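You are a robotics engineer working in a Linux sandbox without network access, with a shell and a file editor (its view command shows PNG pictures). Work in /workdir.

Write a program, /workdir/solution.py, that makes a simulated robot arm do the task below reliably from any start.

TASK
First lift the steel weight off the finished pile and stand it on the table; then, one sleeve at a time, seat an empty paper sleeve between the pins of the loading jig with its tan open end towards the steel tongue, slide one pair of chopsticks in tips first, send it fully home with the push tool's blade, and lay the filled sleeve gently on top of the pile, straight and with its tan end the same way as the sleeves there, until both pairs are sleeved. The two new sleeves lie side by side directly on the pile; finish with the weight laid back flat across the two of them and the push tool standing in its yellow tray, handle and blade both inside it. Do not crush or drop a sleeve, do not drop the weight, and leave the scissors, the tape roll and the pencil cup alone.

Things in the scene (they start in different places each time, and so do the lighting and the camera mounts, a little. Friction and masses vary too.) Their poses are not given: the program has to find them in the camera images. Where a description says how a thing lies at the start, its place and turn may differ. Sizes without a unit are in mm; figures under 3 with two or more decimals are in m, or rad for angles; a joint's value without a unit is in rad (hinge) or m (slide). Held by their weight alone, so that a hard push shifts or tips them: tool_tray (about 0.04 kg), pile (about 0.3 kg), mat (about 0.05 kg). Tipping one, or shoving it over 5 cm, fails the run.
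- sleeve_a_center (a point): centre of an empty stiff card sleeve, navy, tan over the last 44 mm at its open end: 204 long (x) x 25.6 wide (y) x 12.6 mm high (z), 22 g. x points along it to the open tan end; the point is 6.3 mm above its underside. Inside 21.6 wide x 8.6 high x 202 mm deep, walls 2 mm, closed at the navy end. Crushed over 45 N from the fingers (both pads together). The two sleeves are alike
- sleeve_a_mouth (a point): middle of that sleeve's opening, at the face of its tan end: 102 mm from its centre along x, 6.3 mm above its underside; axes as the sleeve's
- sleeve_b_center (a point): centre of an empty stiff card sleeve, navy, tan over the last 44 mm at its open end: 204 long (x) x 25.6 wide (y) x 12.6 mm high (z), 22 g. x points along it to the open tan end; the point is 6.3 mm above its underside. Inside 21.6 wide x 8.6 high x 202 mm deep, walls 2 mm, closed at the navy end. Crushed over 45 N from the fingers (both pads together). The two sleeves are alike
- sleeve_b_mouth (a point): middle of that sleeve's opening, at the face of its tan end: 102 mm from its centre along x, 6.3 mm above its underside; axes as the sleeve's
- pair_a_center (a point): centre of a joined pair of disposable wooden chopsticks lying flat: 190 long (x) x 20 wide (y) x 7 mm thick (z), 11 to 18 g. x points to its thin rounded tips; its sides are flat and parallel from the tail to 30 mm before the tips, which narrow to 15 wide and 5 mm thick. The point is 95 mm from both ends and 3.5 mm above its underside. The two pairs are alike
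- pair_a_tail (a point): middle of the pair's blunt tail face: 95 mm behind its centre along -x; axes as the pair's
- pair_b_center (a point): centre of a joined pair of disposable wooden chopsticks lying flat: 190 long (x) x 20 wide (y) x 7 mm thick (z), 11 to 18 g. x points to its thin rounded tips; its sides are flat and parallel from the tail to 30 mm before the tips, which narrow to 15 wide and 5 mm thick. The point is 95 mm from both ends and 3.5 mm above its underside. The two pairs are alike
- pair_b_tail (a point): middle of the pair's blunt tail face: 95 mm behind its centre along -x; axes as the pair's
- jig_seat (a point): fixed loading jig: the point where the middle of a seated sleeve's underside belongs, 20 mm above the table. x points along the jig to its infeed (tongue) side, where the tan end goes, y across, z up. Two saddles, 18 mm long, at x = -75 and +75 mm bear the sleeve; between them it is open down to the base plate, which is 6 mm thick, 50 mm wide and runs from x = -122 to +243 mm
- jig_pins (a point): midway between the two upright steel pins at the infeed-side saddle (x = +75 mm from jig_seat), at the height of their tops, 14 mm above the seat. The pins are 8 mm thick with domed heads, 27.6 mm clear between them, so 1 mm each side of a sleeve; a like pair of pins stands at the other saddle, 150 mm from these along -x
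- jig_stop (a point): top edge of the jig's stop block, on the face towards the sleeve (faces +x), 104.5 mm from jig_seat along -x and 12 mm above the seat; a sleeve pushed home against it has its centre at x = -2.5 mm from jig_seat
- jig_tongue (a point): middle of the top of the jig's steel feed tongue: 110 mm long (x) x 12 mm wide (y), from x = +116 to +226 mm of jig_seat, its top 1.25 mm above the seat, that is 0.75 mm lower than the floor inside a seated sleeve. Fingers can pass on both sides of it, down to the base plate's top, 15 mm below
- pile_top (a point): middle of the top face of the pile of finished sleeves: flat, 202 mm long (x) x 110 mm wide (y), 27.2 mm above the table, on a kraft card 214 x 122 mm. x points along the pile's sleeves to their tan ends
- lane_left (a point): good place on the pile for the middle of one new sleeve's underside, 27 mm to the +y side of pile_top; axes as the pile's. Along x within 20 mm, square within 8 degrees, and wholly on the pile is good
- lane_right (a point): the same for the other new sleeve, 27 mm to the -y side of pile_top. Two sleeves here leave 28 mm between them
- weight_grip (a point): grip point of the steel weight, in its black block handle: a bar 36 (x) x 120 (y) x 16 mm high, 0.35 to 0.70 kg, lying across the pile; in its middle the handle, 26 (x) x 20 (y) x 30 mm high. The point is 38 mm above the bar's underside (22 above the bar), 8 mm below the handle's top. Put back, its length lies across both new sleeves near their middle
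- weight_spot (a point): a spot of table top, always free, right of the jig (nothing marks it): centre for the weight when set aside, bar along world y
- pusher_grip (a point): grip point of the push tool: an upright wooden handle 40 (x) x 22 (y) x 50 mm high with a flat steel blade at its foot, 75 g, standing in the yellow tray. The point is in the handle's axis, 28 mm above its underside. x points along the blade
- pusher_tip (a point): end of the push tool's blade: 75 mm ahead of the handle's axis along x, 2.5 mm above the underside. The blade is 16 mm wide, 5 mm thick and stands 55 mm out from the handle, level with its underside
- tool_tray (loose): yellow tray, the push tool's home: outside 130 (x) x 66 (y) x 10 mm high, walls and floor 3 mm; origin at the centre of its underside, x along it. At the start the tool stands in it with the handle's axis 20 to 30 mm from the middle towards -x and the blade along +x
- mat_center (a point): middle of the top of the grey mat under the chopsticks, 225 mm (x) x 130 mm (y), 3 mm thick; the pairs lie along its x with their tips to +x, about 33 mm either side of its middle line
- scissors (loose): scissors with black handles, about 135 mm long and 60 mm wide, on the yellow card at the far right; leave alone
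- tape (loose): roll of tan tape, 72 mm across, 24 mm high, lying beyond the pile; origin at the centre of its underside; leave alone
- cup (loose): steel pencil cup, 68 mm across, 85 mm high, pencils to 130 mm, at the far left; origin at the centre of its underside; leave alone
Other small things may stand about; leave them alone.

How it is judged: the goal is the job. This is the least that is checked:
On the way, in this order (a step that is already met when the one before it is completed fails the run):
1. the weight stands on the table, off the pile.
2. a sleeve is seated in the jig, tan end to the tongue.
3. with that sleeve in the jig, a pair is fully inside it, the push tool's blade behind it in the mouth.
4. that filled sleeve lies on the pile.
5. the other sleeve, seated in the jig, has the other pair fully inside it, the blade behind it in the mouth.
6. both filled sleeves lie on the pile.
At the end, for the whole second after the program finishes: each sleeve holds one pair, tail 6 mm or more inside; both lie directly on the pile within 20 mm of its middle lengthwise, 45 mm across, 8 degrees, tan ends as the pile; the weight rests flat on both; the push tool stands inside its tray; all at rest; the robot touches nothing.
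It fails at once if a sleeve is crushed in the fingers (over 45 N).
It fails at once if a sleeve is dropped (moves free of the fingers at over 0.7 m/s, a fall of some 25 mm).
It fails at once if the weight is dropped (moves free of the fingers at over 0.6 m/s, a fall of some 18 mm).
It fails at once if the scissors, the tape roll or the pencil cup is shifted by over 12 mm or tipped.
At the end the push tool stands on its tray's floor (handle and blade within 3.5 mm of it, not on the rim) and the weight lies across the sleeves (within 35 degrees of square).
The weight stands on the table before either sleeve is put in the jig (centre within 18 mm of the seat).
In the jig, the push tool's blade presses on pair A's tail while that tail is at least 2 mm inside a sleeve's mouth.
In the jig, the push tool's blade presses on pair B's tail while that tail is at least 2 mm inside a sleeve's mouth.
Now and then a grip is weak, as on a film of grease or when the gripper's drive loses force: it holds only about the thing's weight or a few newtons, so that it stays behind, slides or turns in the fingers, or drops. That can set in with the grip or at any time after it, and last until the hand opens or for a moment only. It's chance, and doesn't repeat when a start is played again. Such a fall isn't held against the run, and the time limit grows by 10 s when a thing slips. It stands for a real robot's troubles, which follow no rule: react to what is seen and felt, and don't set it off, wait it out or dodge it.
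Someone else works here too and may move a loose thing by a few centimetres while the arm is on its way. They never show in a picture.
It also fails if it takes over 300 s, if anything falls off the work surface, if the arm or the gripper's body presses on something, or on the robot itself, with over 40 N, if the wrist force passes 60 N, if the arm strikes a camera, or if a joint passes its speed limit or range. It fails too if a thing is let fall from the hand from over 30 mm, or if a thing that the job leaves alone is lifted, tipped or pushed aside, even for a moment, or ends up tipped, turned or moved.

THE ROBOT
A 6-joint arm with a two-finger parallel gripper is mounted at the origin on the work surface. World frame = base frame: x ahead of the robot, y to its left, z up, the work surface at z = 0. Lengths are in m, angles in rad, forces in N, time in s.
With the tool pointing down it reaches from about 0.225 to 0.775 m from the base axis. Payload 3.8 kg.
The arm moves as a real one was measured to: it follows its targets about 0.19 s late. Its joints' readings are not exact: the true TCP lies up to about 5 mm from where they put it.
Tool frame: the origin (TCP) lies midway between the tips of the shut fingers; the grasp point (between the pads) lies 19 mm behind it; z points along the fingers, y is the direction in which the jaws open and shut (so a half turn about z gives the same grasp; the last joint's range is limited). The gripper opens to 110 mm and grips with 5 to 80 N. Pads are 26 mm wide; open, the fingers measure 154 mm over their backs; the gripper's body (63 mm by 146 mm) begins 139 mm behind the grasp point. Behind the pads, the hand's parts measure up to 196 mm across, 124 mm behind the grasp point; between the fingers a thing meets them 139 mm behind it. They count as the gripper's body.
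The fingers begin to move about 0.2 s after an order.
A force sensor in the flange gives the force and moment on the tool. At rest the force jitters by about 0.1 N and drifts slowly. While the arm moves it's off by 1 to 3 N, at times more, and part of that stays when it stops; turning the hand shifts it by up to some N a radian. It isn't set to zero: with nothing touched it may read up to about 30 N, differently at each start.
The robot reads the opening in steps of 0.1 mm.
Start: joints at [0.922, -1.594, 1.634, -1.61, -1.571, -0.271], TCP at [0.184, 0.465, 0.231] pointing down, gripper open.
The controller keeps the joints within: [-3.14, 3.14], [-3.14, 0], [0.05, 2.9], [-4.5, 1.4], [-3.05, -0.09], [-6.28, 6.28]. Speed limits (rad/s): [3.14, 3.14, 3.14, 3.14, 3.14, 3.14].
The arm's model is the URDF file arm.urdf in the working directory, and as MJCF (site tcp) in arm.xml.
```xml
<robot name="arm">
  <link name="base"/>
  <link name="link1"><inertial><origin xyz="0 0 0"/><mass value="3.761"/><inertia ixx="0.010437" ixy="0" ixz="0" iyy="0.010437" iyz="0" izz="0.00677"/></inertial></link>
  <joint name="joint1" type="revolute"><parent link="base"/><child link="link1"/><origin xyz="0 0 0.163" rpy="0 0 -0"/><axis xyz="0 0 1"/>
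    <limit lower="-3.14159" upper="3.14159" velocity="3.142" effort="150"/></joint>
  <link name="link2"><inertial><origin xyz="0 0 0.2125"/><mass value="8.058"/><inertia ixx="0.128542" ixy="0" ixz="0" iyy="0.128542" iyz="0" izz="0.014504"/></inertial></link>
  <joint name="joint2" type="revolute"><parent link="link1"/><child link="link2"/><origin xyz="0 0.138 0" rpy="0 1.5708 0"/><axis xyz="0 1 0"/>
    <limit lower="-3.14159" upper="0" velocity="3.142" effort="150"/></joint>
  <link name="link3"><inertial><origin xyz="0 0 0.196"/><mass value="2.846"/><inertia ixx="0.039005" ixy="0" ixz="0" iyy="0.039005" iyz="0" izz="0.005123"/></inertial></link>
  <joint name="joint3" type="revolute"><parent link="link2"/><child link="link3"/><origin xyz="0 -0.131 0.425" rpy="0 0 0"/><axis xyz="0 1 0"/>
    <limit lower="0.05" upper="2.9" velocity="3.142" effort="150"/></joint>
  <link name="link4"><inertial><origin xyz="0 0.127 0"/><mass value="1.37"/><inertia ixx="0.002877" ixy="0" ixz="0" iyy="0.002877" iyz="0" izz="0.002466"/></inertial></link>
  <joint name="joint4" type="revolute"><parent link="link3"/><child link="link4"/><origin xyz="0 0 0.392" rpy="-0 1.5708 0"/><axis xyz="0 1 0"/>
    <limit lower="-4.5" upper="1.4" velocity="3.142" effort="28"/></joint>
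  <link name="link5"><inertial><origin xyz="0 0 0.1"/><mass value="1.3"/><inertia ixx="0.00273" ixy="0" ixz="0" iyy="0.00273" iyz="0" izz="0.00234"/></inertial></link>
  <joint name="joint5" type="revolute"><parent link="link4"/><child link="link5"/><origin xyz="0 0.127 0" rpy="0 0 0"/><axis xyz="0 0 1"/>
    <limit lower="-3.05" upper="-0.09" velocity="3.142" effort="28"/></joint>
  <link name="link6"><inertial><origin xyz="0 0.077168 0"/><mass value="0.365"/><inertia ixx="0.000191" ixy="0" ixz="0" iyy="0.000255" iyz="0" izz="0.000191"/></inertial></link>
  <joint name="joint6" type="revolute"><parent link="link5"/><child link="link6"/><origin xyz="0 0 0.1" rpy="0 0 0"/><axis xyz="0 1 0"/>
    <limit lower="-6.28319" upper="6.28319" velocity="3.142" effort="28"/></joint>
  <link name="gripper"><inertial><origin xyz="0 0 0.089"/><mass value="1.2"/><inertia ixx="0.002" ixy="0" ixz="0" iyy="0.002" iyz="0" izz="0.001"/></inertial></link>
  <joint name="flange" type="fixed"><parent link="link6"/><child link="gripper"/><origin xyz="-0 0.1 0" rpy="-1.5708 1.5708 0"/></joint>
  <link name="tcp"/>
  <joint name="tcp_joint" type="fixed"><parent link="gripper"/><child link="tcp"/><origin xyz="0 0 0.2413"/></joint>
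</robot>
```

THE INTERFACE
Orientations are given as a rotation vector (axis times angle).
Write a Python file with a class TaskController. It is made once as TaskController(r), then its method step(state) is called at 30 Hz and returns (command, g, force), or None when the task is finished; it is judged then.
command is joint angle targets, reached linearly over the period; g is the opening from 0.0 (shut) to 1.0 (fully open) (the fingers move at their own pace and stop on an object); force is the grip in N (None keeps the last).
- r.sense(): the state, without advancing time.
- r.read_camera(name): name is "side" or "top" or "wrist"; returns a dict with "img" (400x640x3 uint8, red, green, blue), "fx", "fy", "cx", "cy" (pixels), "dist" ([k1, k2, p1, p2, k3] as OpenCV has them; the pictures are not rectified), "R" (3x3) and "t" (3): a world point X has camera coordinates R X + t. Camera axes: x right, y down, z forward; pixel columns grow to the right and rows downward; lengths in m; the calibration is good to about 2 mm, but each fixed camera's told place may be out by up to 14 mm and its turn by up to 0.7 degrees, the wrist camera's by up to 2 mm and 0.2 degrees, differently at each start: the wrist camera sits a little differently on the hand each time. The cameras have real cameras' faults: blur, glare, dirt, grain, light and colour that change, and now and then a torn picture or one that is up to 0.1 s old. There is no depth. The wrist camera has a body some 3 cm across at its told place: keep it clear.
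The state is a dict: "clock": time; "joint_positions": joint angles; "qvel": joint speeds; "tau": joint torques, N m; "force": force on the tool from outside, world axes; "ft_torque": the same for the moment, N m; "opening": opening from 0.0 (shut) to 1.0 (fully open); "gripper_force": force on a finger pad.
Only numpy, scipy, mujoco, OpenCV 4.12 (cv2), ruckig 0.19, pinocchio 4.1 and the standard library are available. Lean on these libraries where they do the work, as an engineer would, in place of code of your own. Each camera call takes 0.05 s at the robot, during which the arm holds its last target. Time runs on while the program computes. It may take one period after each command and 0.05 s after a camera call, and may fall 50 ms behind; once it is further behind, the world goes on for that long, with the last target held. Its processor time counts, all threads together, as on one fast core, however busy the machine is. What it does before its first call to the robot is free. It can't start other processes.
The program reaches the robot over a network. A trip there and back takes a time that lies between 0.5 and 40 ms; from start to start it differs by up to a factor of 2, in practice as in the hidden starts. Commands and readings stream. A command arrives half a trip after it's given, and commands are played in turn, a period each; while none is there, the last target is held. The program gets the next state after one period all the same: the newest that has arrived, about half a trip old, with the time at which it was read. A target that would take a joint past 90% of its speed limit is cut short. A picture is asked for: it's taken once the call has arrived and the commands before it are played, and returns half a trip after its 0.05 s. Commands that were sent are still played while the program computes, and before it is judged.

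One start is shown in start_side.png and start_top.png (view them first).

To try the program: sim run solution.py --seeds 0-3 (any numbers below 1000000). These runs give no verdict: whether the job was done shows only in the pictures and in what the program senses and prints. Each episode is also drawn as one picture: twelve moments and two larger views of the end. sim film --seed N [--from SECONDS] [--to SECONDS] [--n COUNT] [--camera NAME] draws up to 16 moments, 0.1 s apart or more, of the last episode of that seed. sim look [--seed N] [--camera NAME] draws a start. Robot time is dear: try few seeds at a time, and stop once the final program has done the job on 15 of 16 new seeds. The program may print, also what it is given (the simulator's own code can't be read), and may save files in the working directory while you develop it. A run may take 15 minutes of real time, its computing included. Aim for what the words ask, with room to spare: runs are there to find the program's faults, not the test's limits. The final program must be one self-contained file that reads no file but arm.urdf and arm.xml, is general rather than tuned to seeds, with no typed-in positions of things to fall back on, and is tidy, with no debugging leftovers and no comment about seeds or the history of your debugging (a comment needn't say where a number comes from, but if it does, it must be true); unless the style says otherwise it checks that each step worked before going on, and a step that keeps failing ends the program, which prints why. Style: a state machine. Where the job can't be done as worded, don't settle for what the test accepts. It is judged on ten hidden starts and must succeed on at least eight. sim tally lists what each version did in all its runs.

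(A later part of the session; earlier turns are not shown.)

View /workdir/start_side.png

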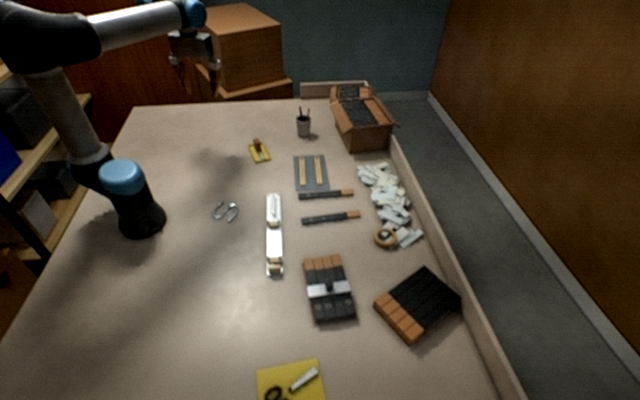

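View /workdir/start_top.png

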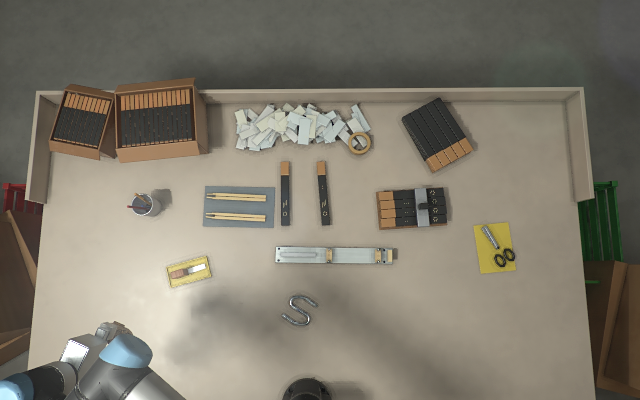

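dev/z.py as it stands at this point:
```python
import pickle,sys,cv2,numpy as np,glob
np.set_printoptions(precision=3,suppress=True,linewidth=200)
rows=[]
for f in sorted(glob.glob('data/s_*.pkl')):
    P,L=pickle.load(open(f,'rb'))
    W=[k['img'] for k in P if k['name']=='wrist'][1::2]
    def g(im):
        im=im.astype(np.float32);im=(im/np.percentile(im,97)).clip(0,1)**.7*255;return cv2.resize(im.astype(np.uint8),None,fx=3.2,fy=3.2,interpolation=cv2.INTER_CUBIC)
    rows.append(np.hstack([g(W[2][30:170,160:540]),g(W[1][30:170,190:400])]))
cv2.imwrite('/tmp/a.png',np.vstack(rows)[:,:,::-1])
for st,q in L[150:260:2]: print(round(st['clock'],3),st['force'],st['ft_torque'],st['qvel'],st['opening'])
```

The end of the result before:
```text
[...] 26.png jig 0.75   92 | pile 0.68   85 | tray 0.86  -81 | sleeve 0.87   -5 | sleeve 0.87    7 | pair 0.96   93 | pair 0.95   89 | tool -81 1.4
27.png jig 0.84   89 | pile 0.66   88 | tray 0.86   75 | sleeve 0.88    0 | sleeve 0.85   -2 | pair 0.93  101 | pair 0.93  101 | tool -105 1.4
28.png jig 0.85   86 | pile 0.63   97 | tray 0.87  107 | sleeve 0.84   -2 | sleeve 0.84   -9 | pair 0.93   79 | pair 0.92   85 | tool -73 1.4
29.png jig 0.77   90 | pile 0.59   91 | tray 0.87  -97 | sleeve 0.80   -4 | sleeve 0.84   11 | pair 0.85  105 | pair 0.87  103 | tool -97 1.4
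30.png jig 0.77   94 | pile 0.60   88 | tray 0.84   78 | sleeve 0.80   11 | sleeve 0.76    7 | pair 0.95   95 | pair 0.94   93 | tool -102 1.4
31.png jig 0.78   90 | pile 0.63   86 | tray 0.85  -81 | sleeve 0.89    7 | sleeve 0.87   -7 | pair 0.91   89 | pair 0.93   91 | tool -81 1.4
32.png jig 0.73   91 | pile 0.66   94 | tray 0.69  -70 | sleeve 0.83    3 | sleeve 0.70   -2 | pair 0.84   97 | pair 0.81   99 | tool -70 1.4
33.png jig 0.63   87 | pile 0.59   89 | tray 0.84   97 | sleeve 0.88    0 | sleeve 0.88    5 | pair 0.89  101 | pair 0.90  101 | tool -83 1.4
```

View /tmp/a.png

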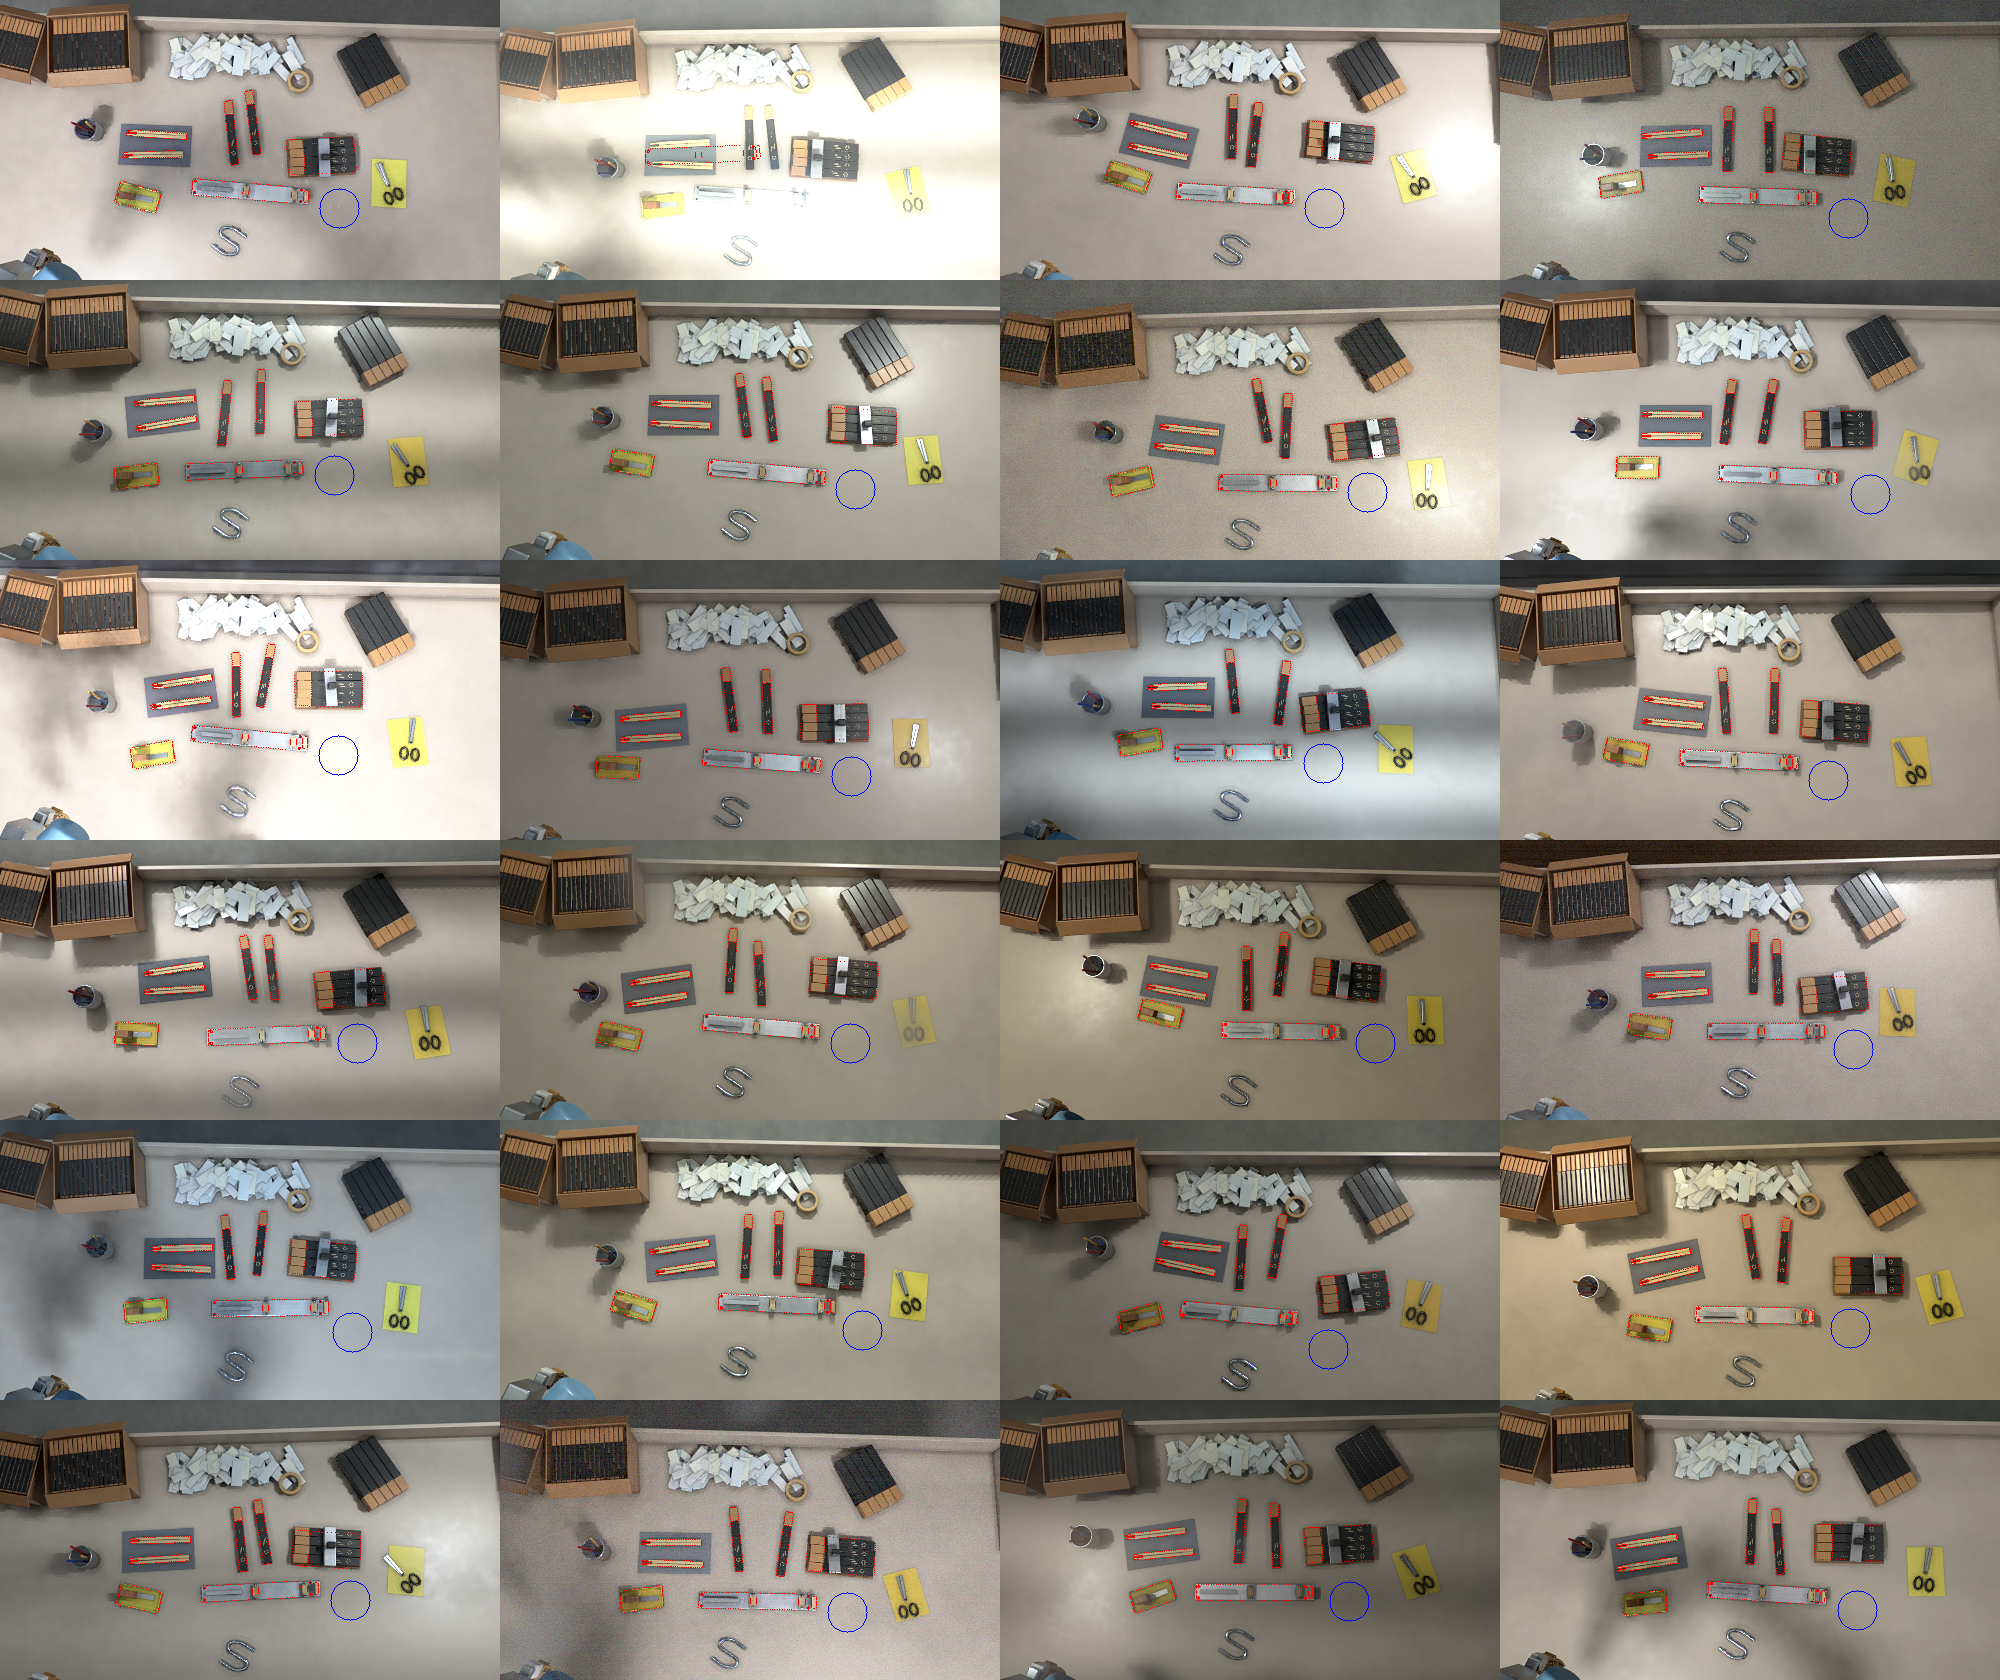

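```bash
cd /workdir && md5sum solution.py && sim run solution.py --seeds 101,104-106 > data/final_104.txt; grep -vE "s  [A-Z_]+$" data/final_104.txt
```

```text
537777bb6e50277bb1af18b90986defe  solution.py
seed 101: ran (218.72 s, 1.57 s of it while the program computed)
  peaks (forces smoothed over 0.04 s; joint_speed as a share of its limit): {'wrist_N': 13.75, 'joint_speed': 0.68}
  printed:
      48.8 s  PICK_PAIR failed: the grip on the pair is weak
      76.6 s  PICK_TOOL failed: the grip on the push tool is weak
     217.4 s  the job is done
seed 104: ran (230.48 s, 1.74 s of it while the program computed)
  peaks (forces smoothed over 0.04 s; joint_speed as a share of its limit): {'wrist_N': 16.26, 'joint_speed': 0.66}
  printed:
     149.2 s  PUSH_HOME failed: the grip has gone weak
     229.2 s  the job is done
seed 105: ran (214.48 s, 1.66 s of it while the program computed)
  peaks (forces smoothed over 0.04 s; joint_speed as a share of its limit): {'wrist_N': 10.43, 'joint_speed': 0.66}; upsets: ['sleeve_a was moved 29 mm at 25.9 s']
  printed:
     115.1 s  PICK_SLEEVE failed: the grip on the sleeve is weak
     213.2 s  the job is done
seed 106: ran (208.29 s, 1.62 s of it while the program computed)
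  peaks (forces smoothed over 0.04 s; joint_speed as a share of its limit): {'wrist_N': 8.92, 'joint_speed': 0.68}
  printed:
     207.0 s  the job is done
seed 101 drawn, picture: /workdir/pics/film_39_101.png
seed 104 drawn, picture: /workdir/pics/film_39_104.png
seed 105 drawn, picture: /workdir/pics/film_39_105.png
seed 106 drawn, picture: /workdir/pics/film_39_106.png
4 run
```

```bash
cd /workdir && cat > dev/ends.py <<'P'
import sys,cv2,numpy as np
I=[]
for f in sys.argv[1:]:
    im=cv2.imread(f);w=im[675:1000,100:500];t=cv2.resize(im[790:1030,680:1150],None,fx=1.5,fy=1.5,interpolation=cv2.INTER_CUBIC)[:325]
    r=np.hstack([w,t]).copy();cv2.putText(r,f[-7:-4],(405,20),0,.7,(0,0,255),2);I.append(r)
cv2.imwrite('/tmp/a.png',np.vstack(I))
P
python3 dev/ends.py pics/film_39_10[1456].png
```

View /tmp/a.png

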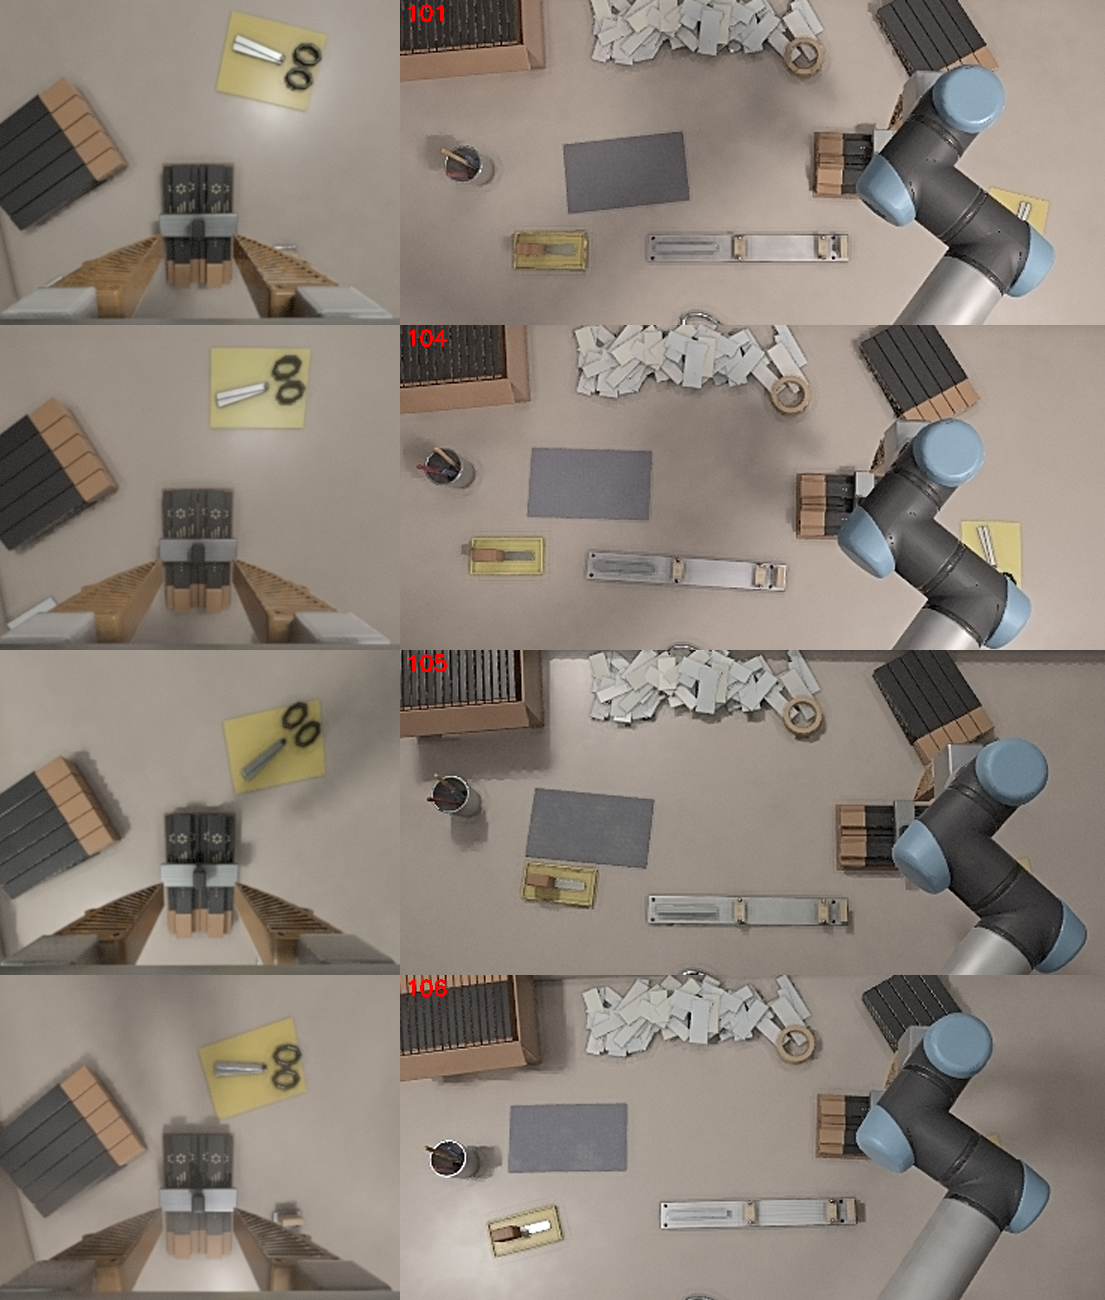

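```bash
cd /workdir && sim run solution.py --seeds 107-110 > data/final_107.txt; grep -vE "s  [A-Z_]+$" data/final_107.txt; python3 dev/ends.py $(grep -o '/workdir/pics/\S*png' data/final_107.txt)
```

View /tmp/a.png

```text
seed 107: ran (204.35 s, 1.54 s of it while the program computed)
  peaks (forces smoothed over 0.04 s; joint_speed as a share of its limit): {'wrist_N': 9.52, 'joint_speed': 0.67}
  printed:
     203.0 s  the job is done
seed 108: ran (210.56 s, 1.64 s of it while the program computed)
  peaks (forces smoothed over 0.04 s; joint_speed as a share of its limit): {'wrist_N': 9.88, 'joint_speed': 0.7}; upsets: ['sleeve_a was moved 27 mm at 3.8 s']
  printed:
     209.2 s  the job is done
seed 109: ran (202.3 s, 1.77 s of it while the program computed)
  peaks (forces smoothed over 0.04 s; joint_speed as a share of its limit): {'wrist_N': 13.58, 'joint_speed': 0.68}
  printed:
     201.0 s  the job is done
seed 110: ran (203.22 s, 1.5 s of it while the program computed)
  peaks (forces smoothed over 0.04 s; joint_speed as a share of its limit): {'wrist_N': 10.41, 'joint_speed': 0.66}
  printed:
     201.9 s  the job is done
seed 107 drawn, picture: /workdir/pics/film_43_107.png
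seed 108 drawn, picture: /workdir/pics/film_43_108.png
seed 109 drawn, picture: /workdir/pics/film_43_109.png
seed 110 drawn, picture: /workdir/pics/film_43_110.png
4 run
```

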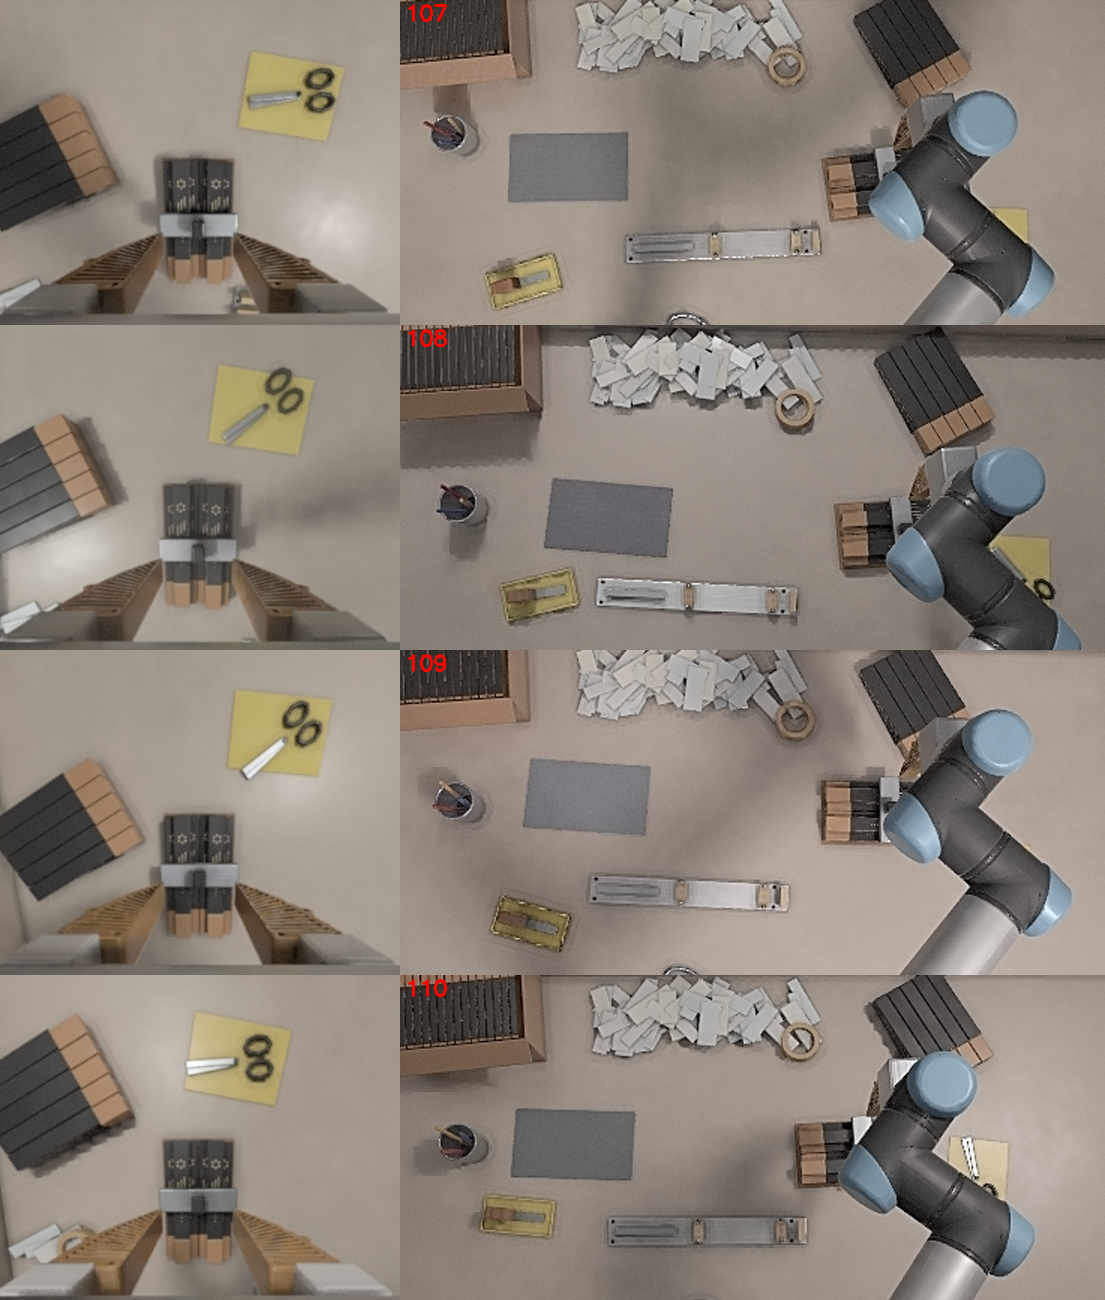

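```bash
cd /workdir && sim run solution.py --seeds 111-114 > data/final_111.txt; grep -vE "s  [A-Z_]+$" data/final_111.txt; python3 dev/ends.py $(grep -o '/workdir/pics/\S*png' data/final_111.txt)
```

View /tmp/a.png

```text
seed 111: ran (207.56 s, 1.59 s of it while the program computed)
  peaks (forces smoothed over 0.04 s; joint_speed as a share of its limit): {'wrist_N': 9.46, 'joint_speed': 0.72}
  printed:
     206.2 s  the job is done
seed 112: ran (203.12 s, 1.6 s of it while the program computed)
  peaks (forces smoothed over 0.04 s; joint_speed as a share of its limit): {'wrist_N': 8.42, 'joint_speed': 0.69}
  printed:
     201.8 s  the job is done
seed 113: ran (216.18 s, 1.61 s of it while the program computed)
  peaks (forces smoothed over 0.04 s; joint_speed as a share of its limit): {'wrist_N': 15.34, 'joint_speed': 0.69}
  printed:
     131.1 s  PICK_PAIR failed: the grip on the pair is weak
     214.9 s  the job is done
seed 114: ran (208.22 s, 1.65 s of it while the program computed)
  peaks (forces smoothed over 0.04 s; joint_speed as a share of its limit): {'wrist_N': 10.98, 'joint_speed': 0.68}
  printed:
      69.9 s  PICK_TOOL failed: the grip on the push tool is weak
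     206.9 s  the job is done
seed 111 drawn, picture: /workdir/pics/film_47_111.png
seed 112 drawn, picture: /workdir/pics/film_47_112.png
seed 113 drawn, picture: /workdir/pics/film_47_113.png
seed 114 drawn, picture: /workdir/pics/film_47_114.png
4 run
```

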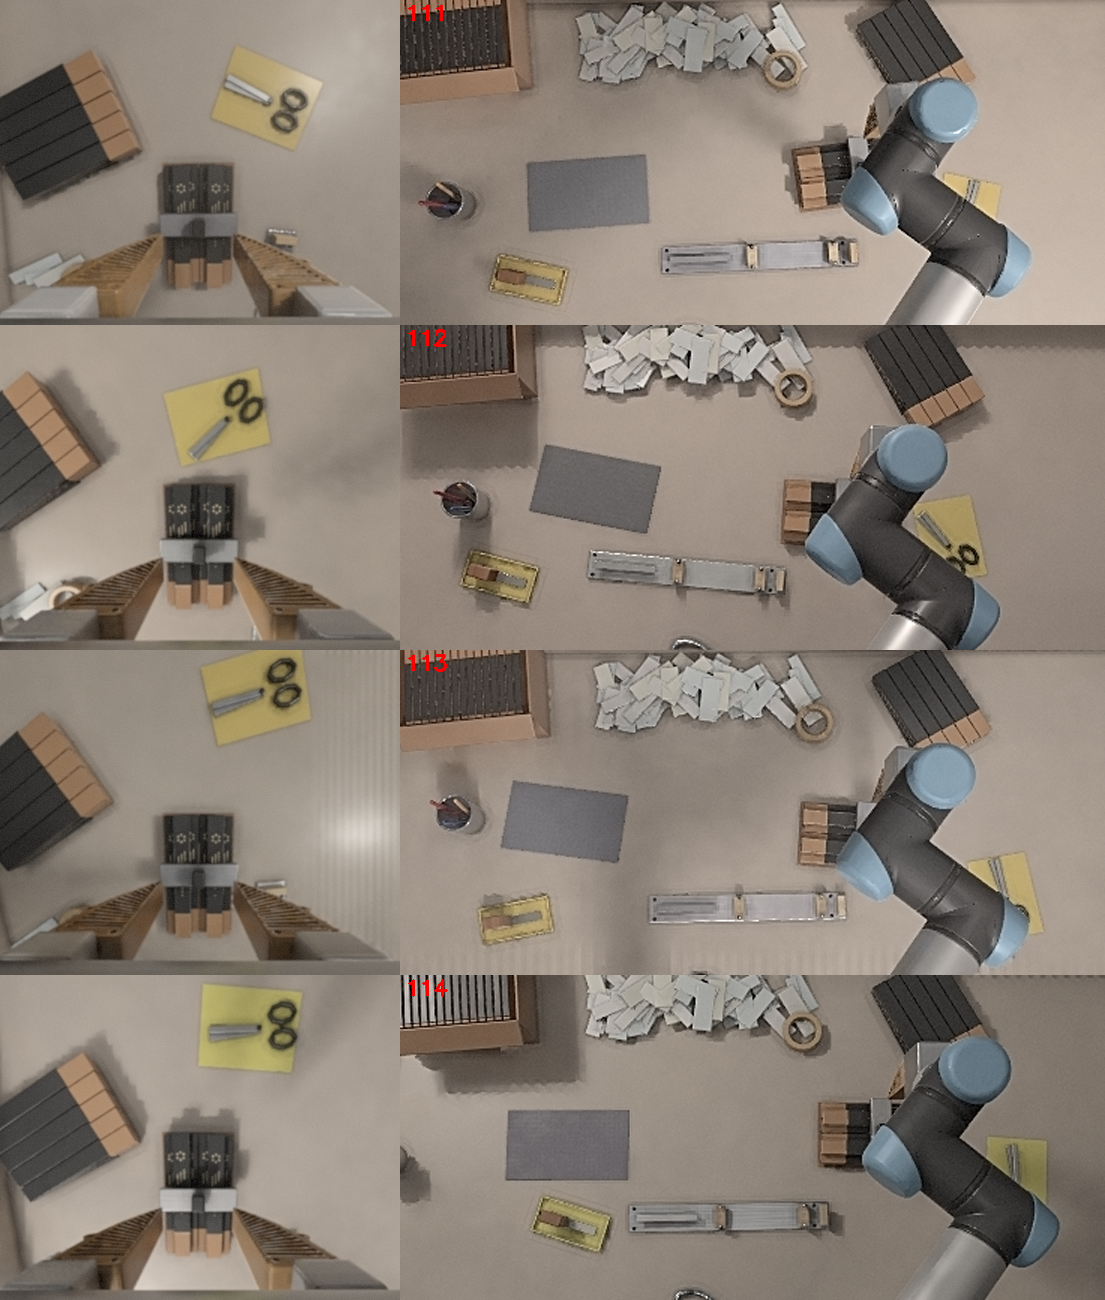

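```bash
cd /workdir && sim run solution.py --seeds 115-119 > data/final_115.txt; grep -vE "s  [A-Z_]+$" data/final_115.txt; python3 dev/ends.py $(grep -o '/workdir/pics/\S*png' data/final_115.txt); sim tally; md5sum solution.py
```

View /tmp/a.png

```text
seed 115: ran (220.87 s, 1.63 s of it while the program computed)
  peaks (forces smoothed over 0.04 s; joint_speed as a share of its limit): {'wrist_N': 9.4, 'joint_speed': 0.6}
  printed:
      31.3 s  PICK_SLEEVE failed: the grip on the sleeve is weak
      55.1 s  PICK_PAIR failed: the grip on the pair is weak
     109.0 s  PICK_SLEEVE failed: the grip on the sleeve is weak
     219.6 s  the job is done
seed 116: ran (201.59 s, 1.77 s of it while the program computed)
  peaks (forces smoothed over 0.04 s; joint_speed as a share of its limit): {'wrist_N': 8.13, 'joint_speed': 0.67}
  printed:
     200.3 s  the job is done
seed 117: ran (208.64 s, 1.68 s of it while the program computed)
  peaks (forces smoothed over 0.04 s; joint_speed as a share of its limit): {'wrist_N': 9.51, 'joint_speed': 0.7}; upsets: ['sleeve_a was moved 29 mm at 3.8 s']
  printed:
     207.3 s  the job is done
seed 118: ran (206.08 s, 1.77 s of it while the program computed)
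  peaks (forces smoothed over 0.04 s; joint_speed as a share of its limit): {'wrist_N': 8.15, 'joint_speed': 0.68}; upsets: ['sleeve_a was moved 15 mm at 4.1 s']
  printed:
     204.8 s  the job is done
seed 119: ran (233.17 s, 1.77 s of it while the program computed)
  peaks (forces smoothed over 0.04 s; joint_speed as a share of its limit): {'wrist_N': 24.54, 'joint_speed': 0.66}; upsets: ['sleeve_a was moved 27 mm at 3.8 s']
  printed:
      70.8 s  PUSH_HOME failed: the grip has gone weak
     231.9 s  the job is done
seed 115 drawn, picture: /workdir/pics/film_52_115.png
seed 116 drawn, picture: /workdir/pics/film_52_116.png
seed 117 drawn, picture: /workdir/pics/film_52_117.png
seed 118 drawn, picture: /workdir/pics/film_52_118.png
seed 119 drawn, picture: /workdir/pics/film_52_119.png
5 run
version 1, dev/p0.py: 1 runs, on seeds 0; peak wrist force 0 N, highest fall 0 mm, largest shift of a thing to be left alone 0 mm
version 2, dev/p1.py: 4 runs, on seeds 0-3; peak wrist force 2 N, highest fall 0 mm, largest shift of a thing to be left alone 0 mm
version 3, dev/wrap.py: 7 runs, on seeds 0-1,11; peak wrist force 10 N, highest fall 0 mm, largest shift of a thing to be left alone 1 mm
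version 4, dev/wrap.py: 4 runs, on seeds 2-4,11; peak wrist force 14 N, highest fall 0 mm, largest shift of a thing to be left alone 1 mm
version 5, dev/inject.py: 4 runs, on seeds 2,5-7; peak wrist force 22 N, highest fall 45 mm, largest shift of a thing to be left alone 1 mm
version 6, dev/inject.py: 4 runs, on seeds 2,5-6,8; peak wrist force 22 N, highest fall 15 mm, largest shift of a thing to be left alone 0 mm
version 7, dev/inject.py: 4 runs, on seeds 6,9,12-13; peak wrist force 19 N, highest fall 23 mm, largest shift of a thing to be left alone 0 mm
version 8, dev/inject.py: 2 runs, on seeds 5-6; peak wrist force 15 N, highest fall 8 mm, largest shift of a thing to be left alone 0 mm
version 9, solution.py: 4 runs, on seeds 100-103; peak wrist force 18 N, highest fall 2 mm, largest shift of a thing to be left alone 0 mm
version 10, dev/wrap_short.py: 1 runs, on seeds 101; peak wrist force 19 N, highest fall 0 mm, largest shift of a thing to be left alone 1 mm
version 11, solution.py as it stands: 17 runs, on seeds 101,104-119; peak wrist force 24 N, highest fall 1 mm, largest shift of a thing to be left alone 0 mm
537777bb6e50277bb1af18b90986defe  solution.py
```

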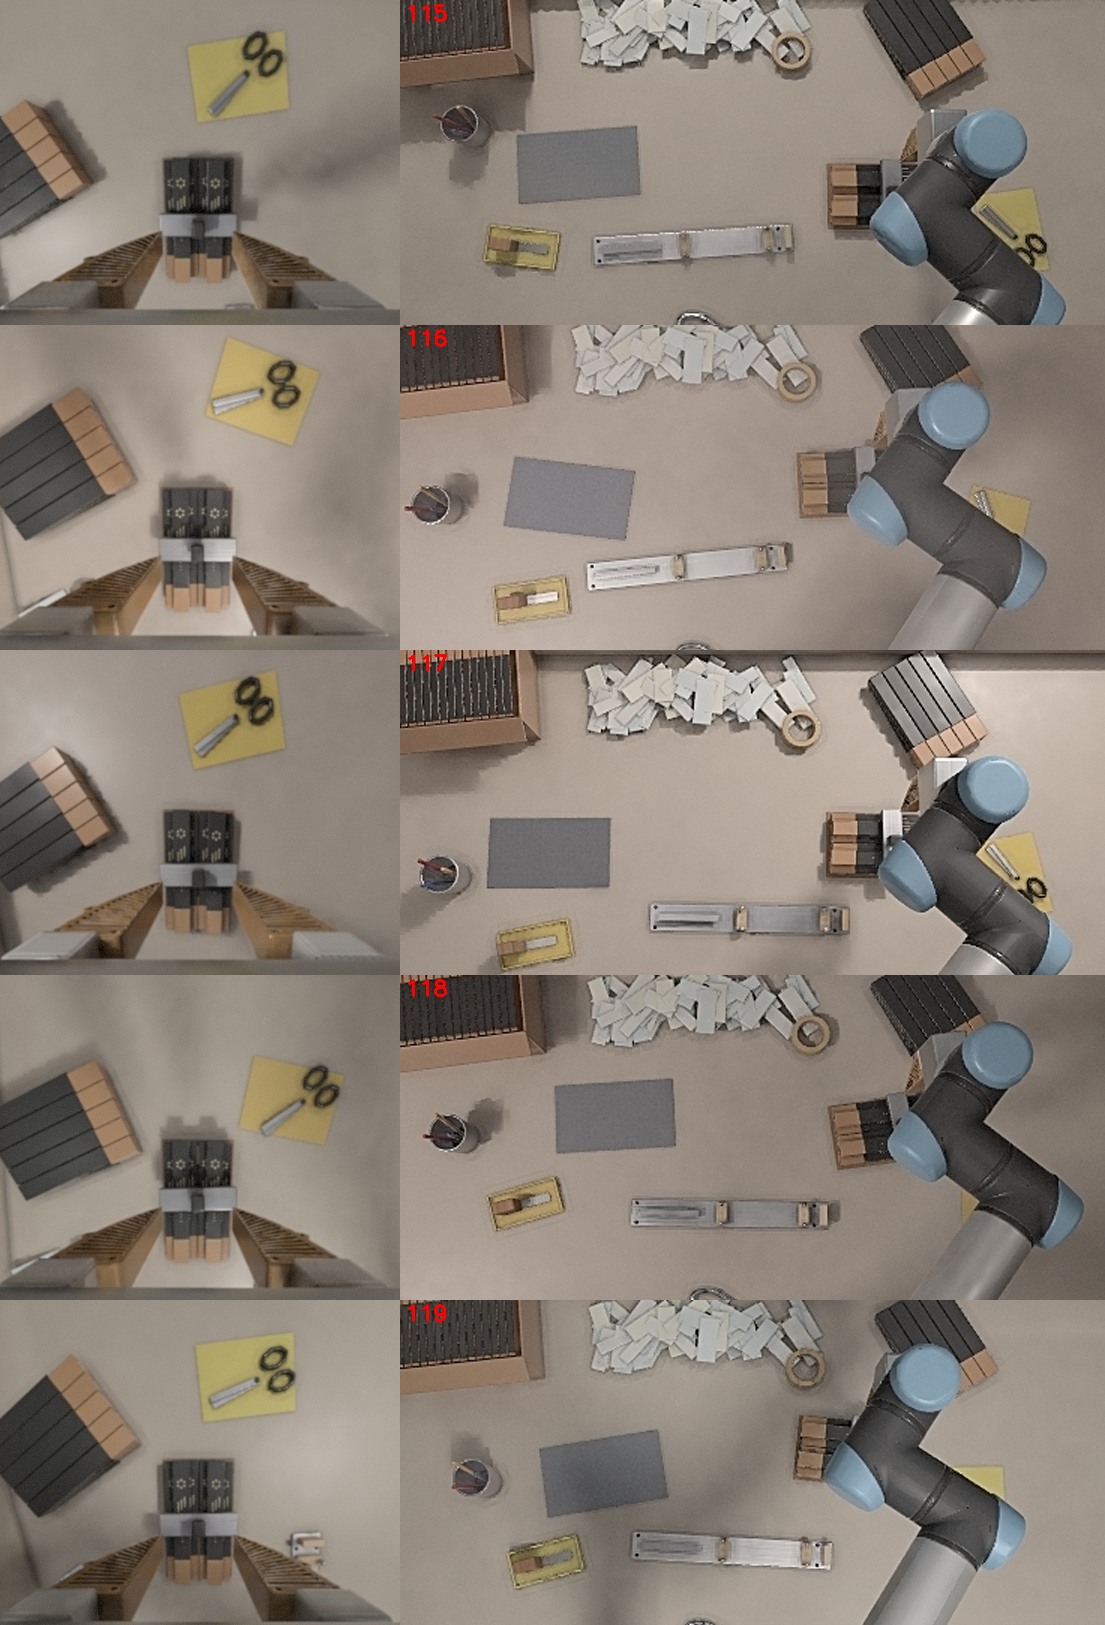

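```bash
cd /workdir && sim film --seed 119 --from 69 --to 99 --n 16 --camera wrist | tee /tmp/f.txt; cp $(grep -o '/workdir/\S*png' /tmp/f.txt | head -1) /tmp/a.png; sed -n '/seed 119: ran/,$p' data/final_115.txt | sed -n 10,20p; grep -nE "note|seed|debug|# dev|open\(|pickle|print\(|^import|^from|from_xml" solution.py; wc -l solution.py
```

View /tmp/a.png

```text
picture: /workdir/pics/part_1_119.png
      41.1 s  PICK_PAIR
      49.6 s  INSERT_PAIR
      62.4 s  PICK_TOOL
      70.0 s  PUSH_HOME
      70.8 s  PUSH_HOME failed: the grip has gone weak
      70.8 s  RECOVER
      92.8 s  PICK_TOOL
      98.3 s  PUSH_HOME
     112.2 s  RETURN_TOOL
     118.2 s  PICK_SLEEVE
     125.3 s  STACK_SLEEVE
7:from dataclasses import dataclass
8:from enum import Enum, auto
10:import cv2
11:import mujoco
12:import numpy as np
13:import ruckig
14:from numpy.lib.stride_tricks import sliding_window_view
15:from scipy.spatial.transform import Rotation
234:def footprint(T, half_length, half_width):
404:        self.model = mujoco.MjModel.from_xml_path("arm.xml")
716:        print(f"{self.arm.state['clock']:6.1f} s  {text}")
743:        return bool(footprint(self.pile, 101 * MM, 55 * MM)(*T[:2, 3]))
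757:        twins = [footprint(other.pose, 90 * MM, min(abs(between(other.pose, thing.pose)[1, 3]) / 2, 30 * MM))
759:        return twins + [footprint(self.pile @ pose(y=y * MM), 25 * MM, 4 * MM)
797:                in_line = footprint(thing.pose, np.inf, 2.5 * MM)
1065:        taken = [footprint(self.jig @ pose(60 * MM), 185 * MM, 25 * MM),
1066:                 footprint(self.pile, 107 * MM, 61 * MM)]
1073:                taken.append(footprint(T, 150 * MM, 20 * MM))
1334 solution.py
```

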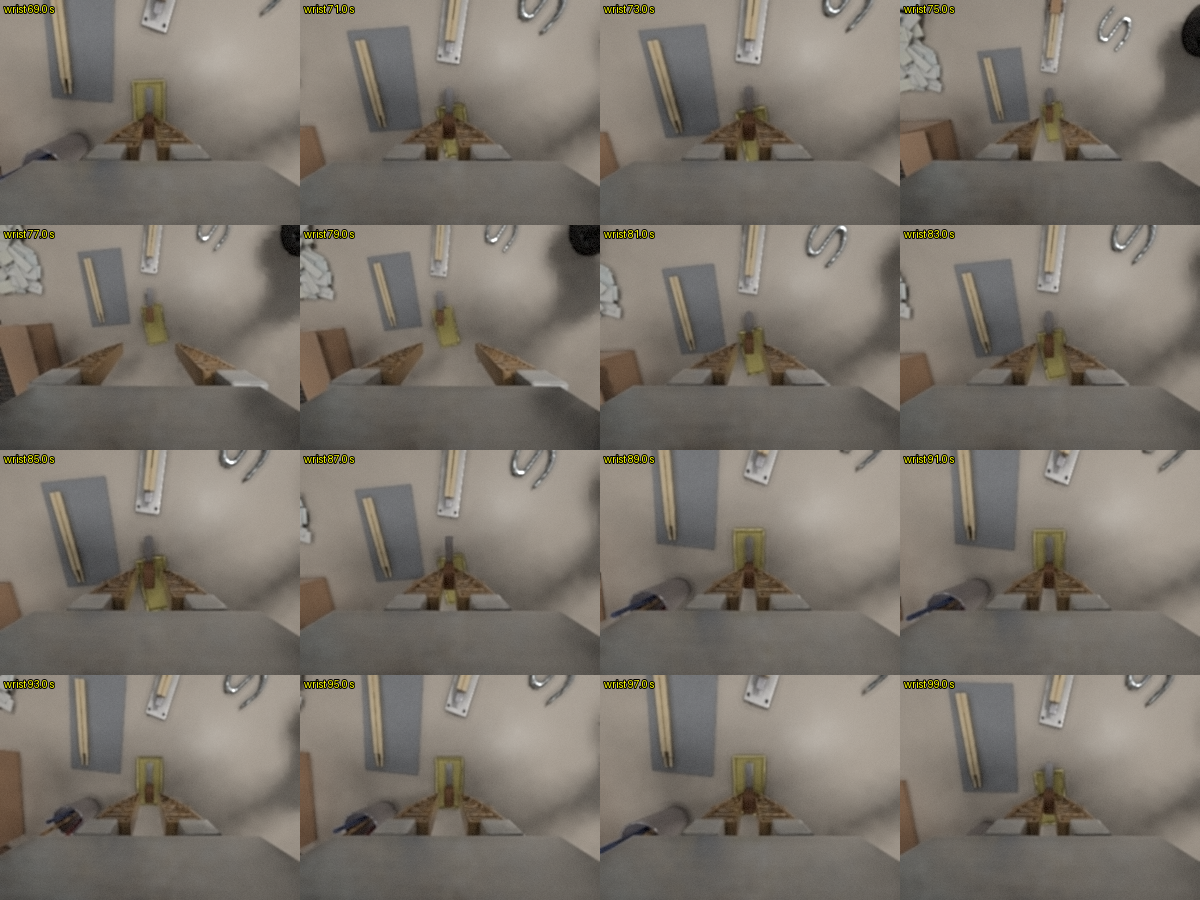

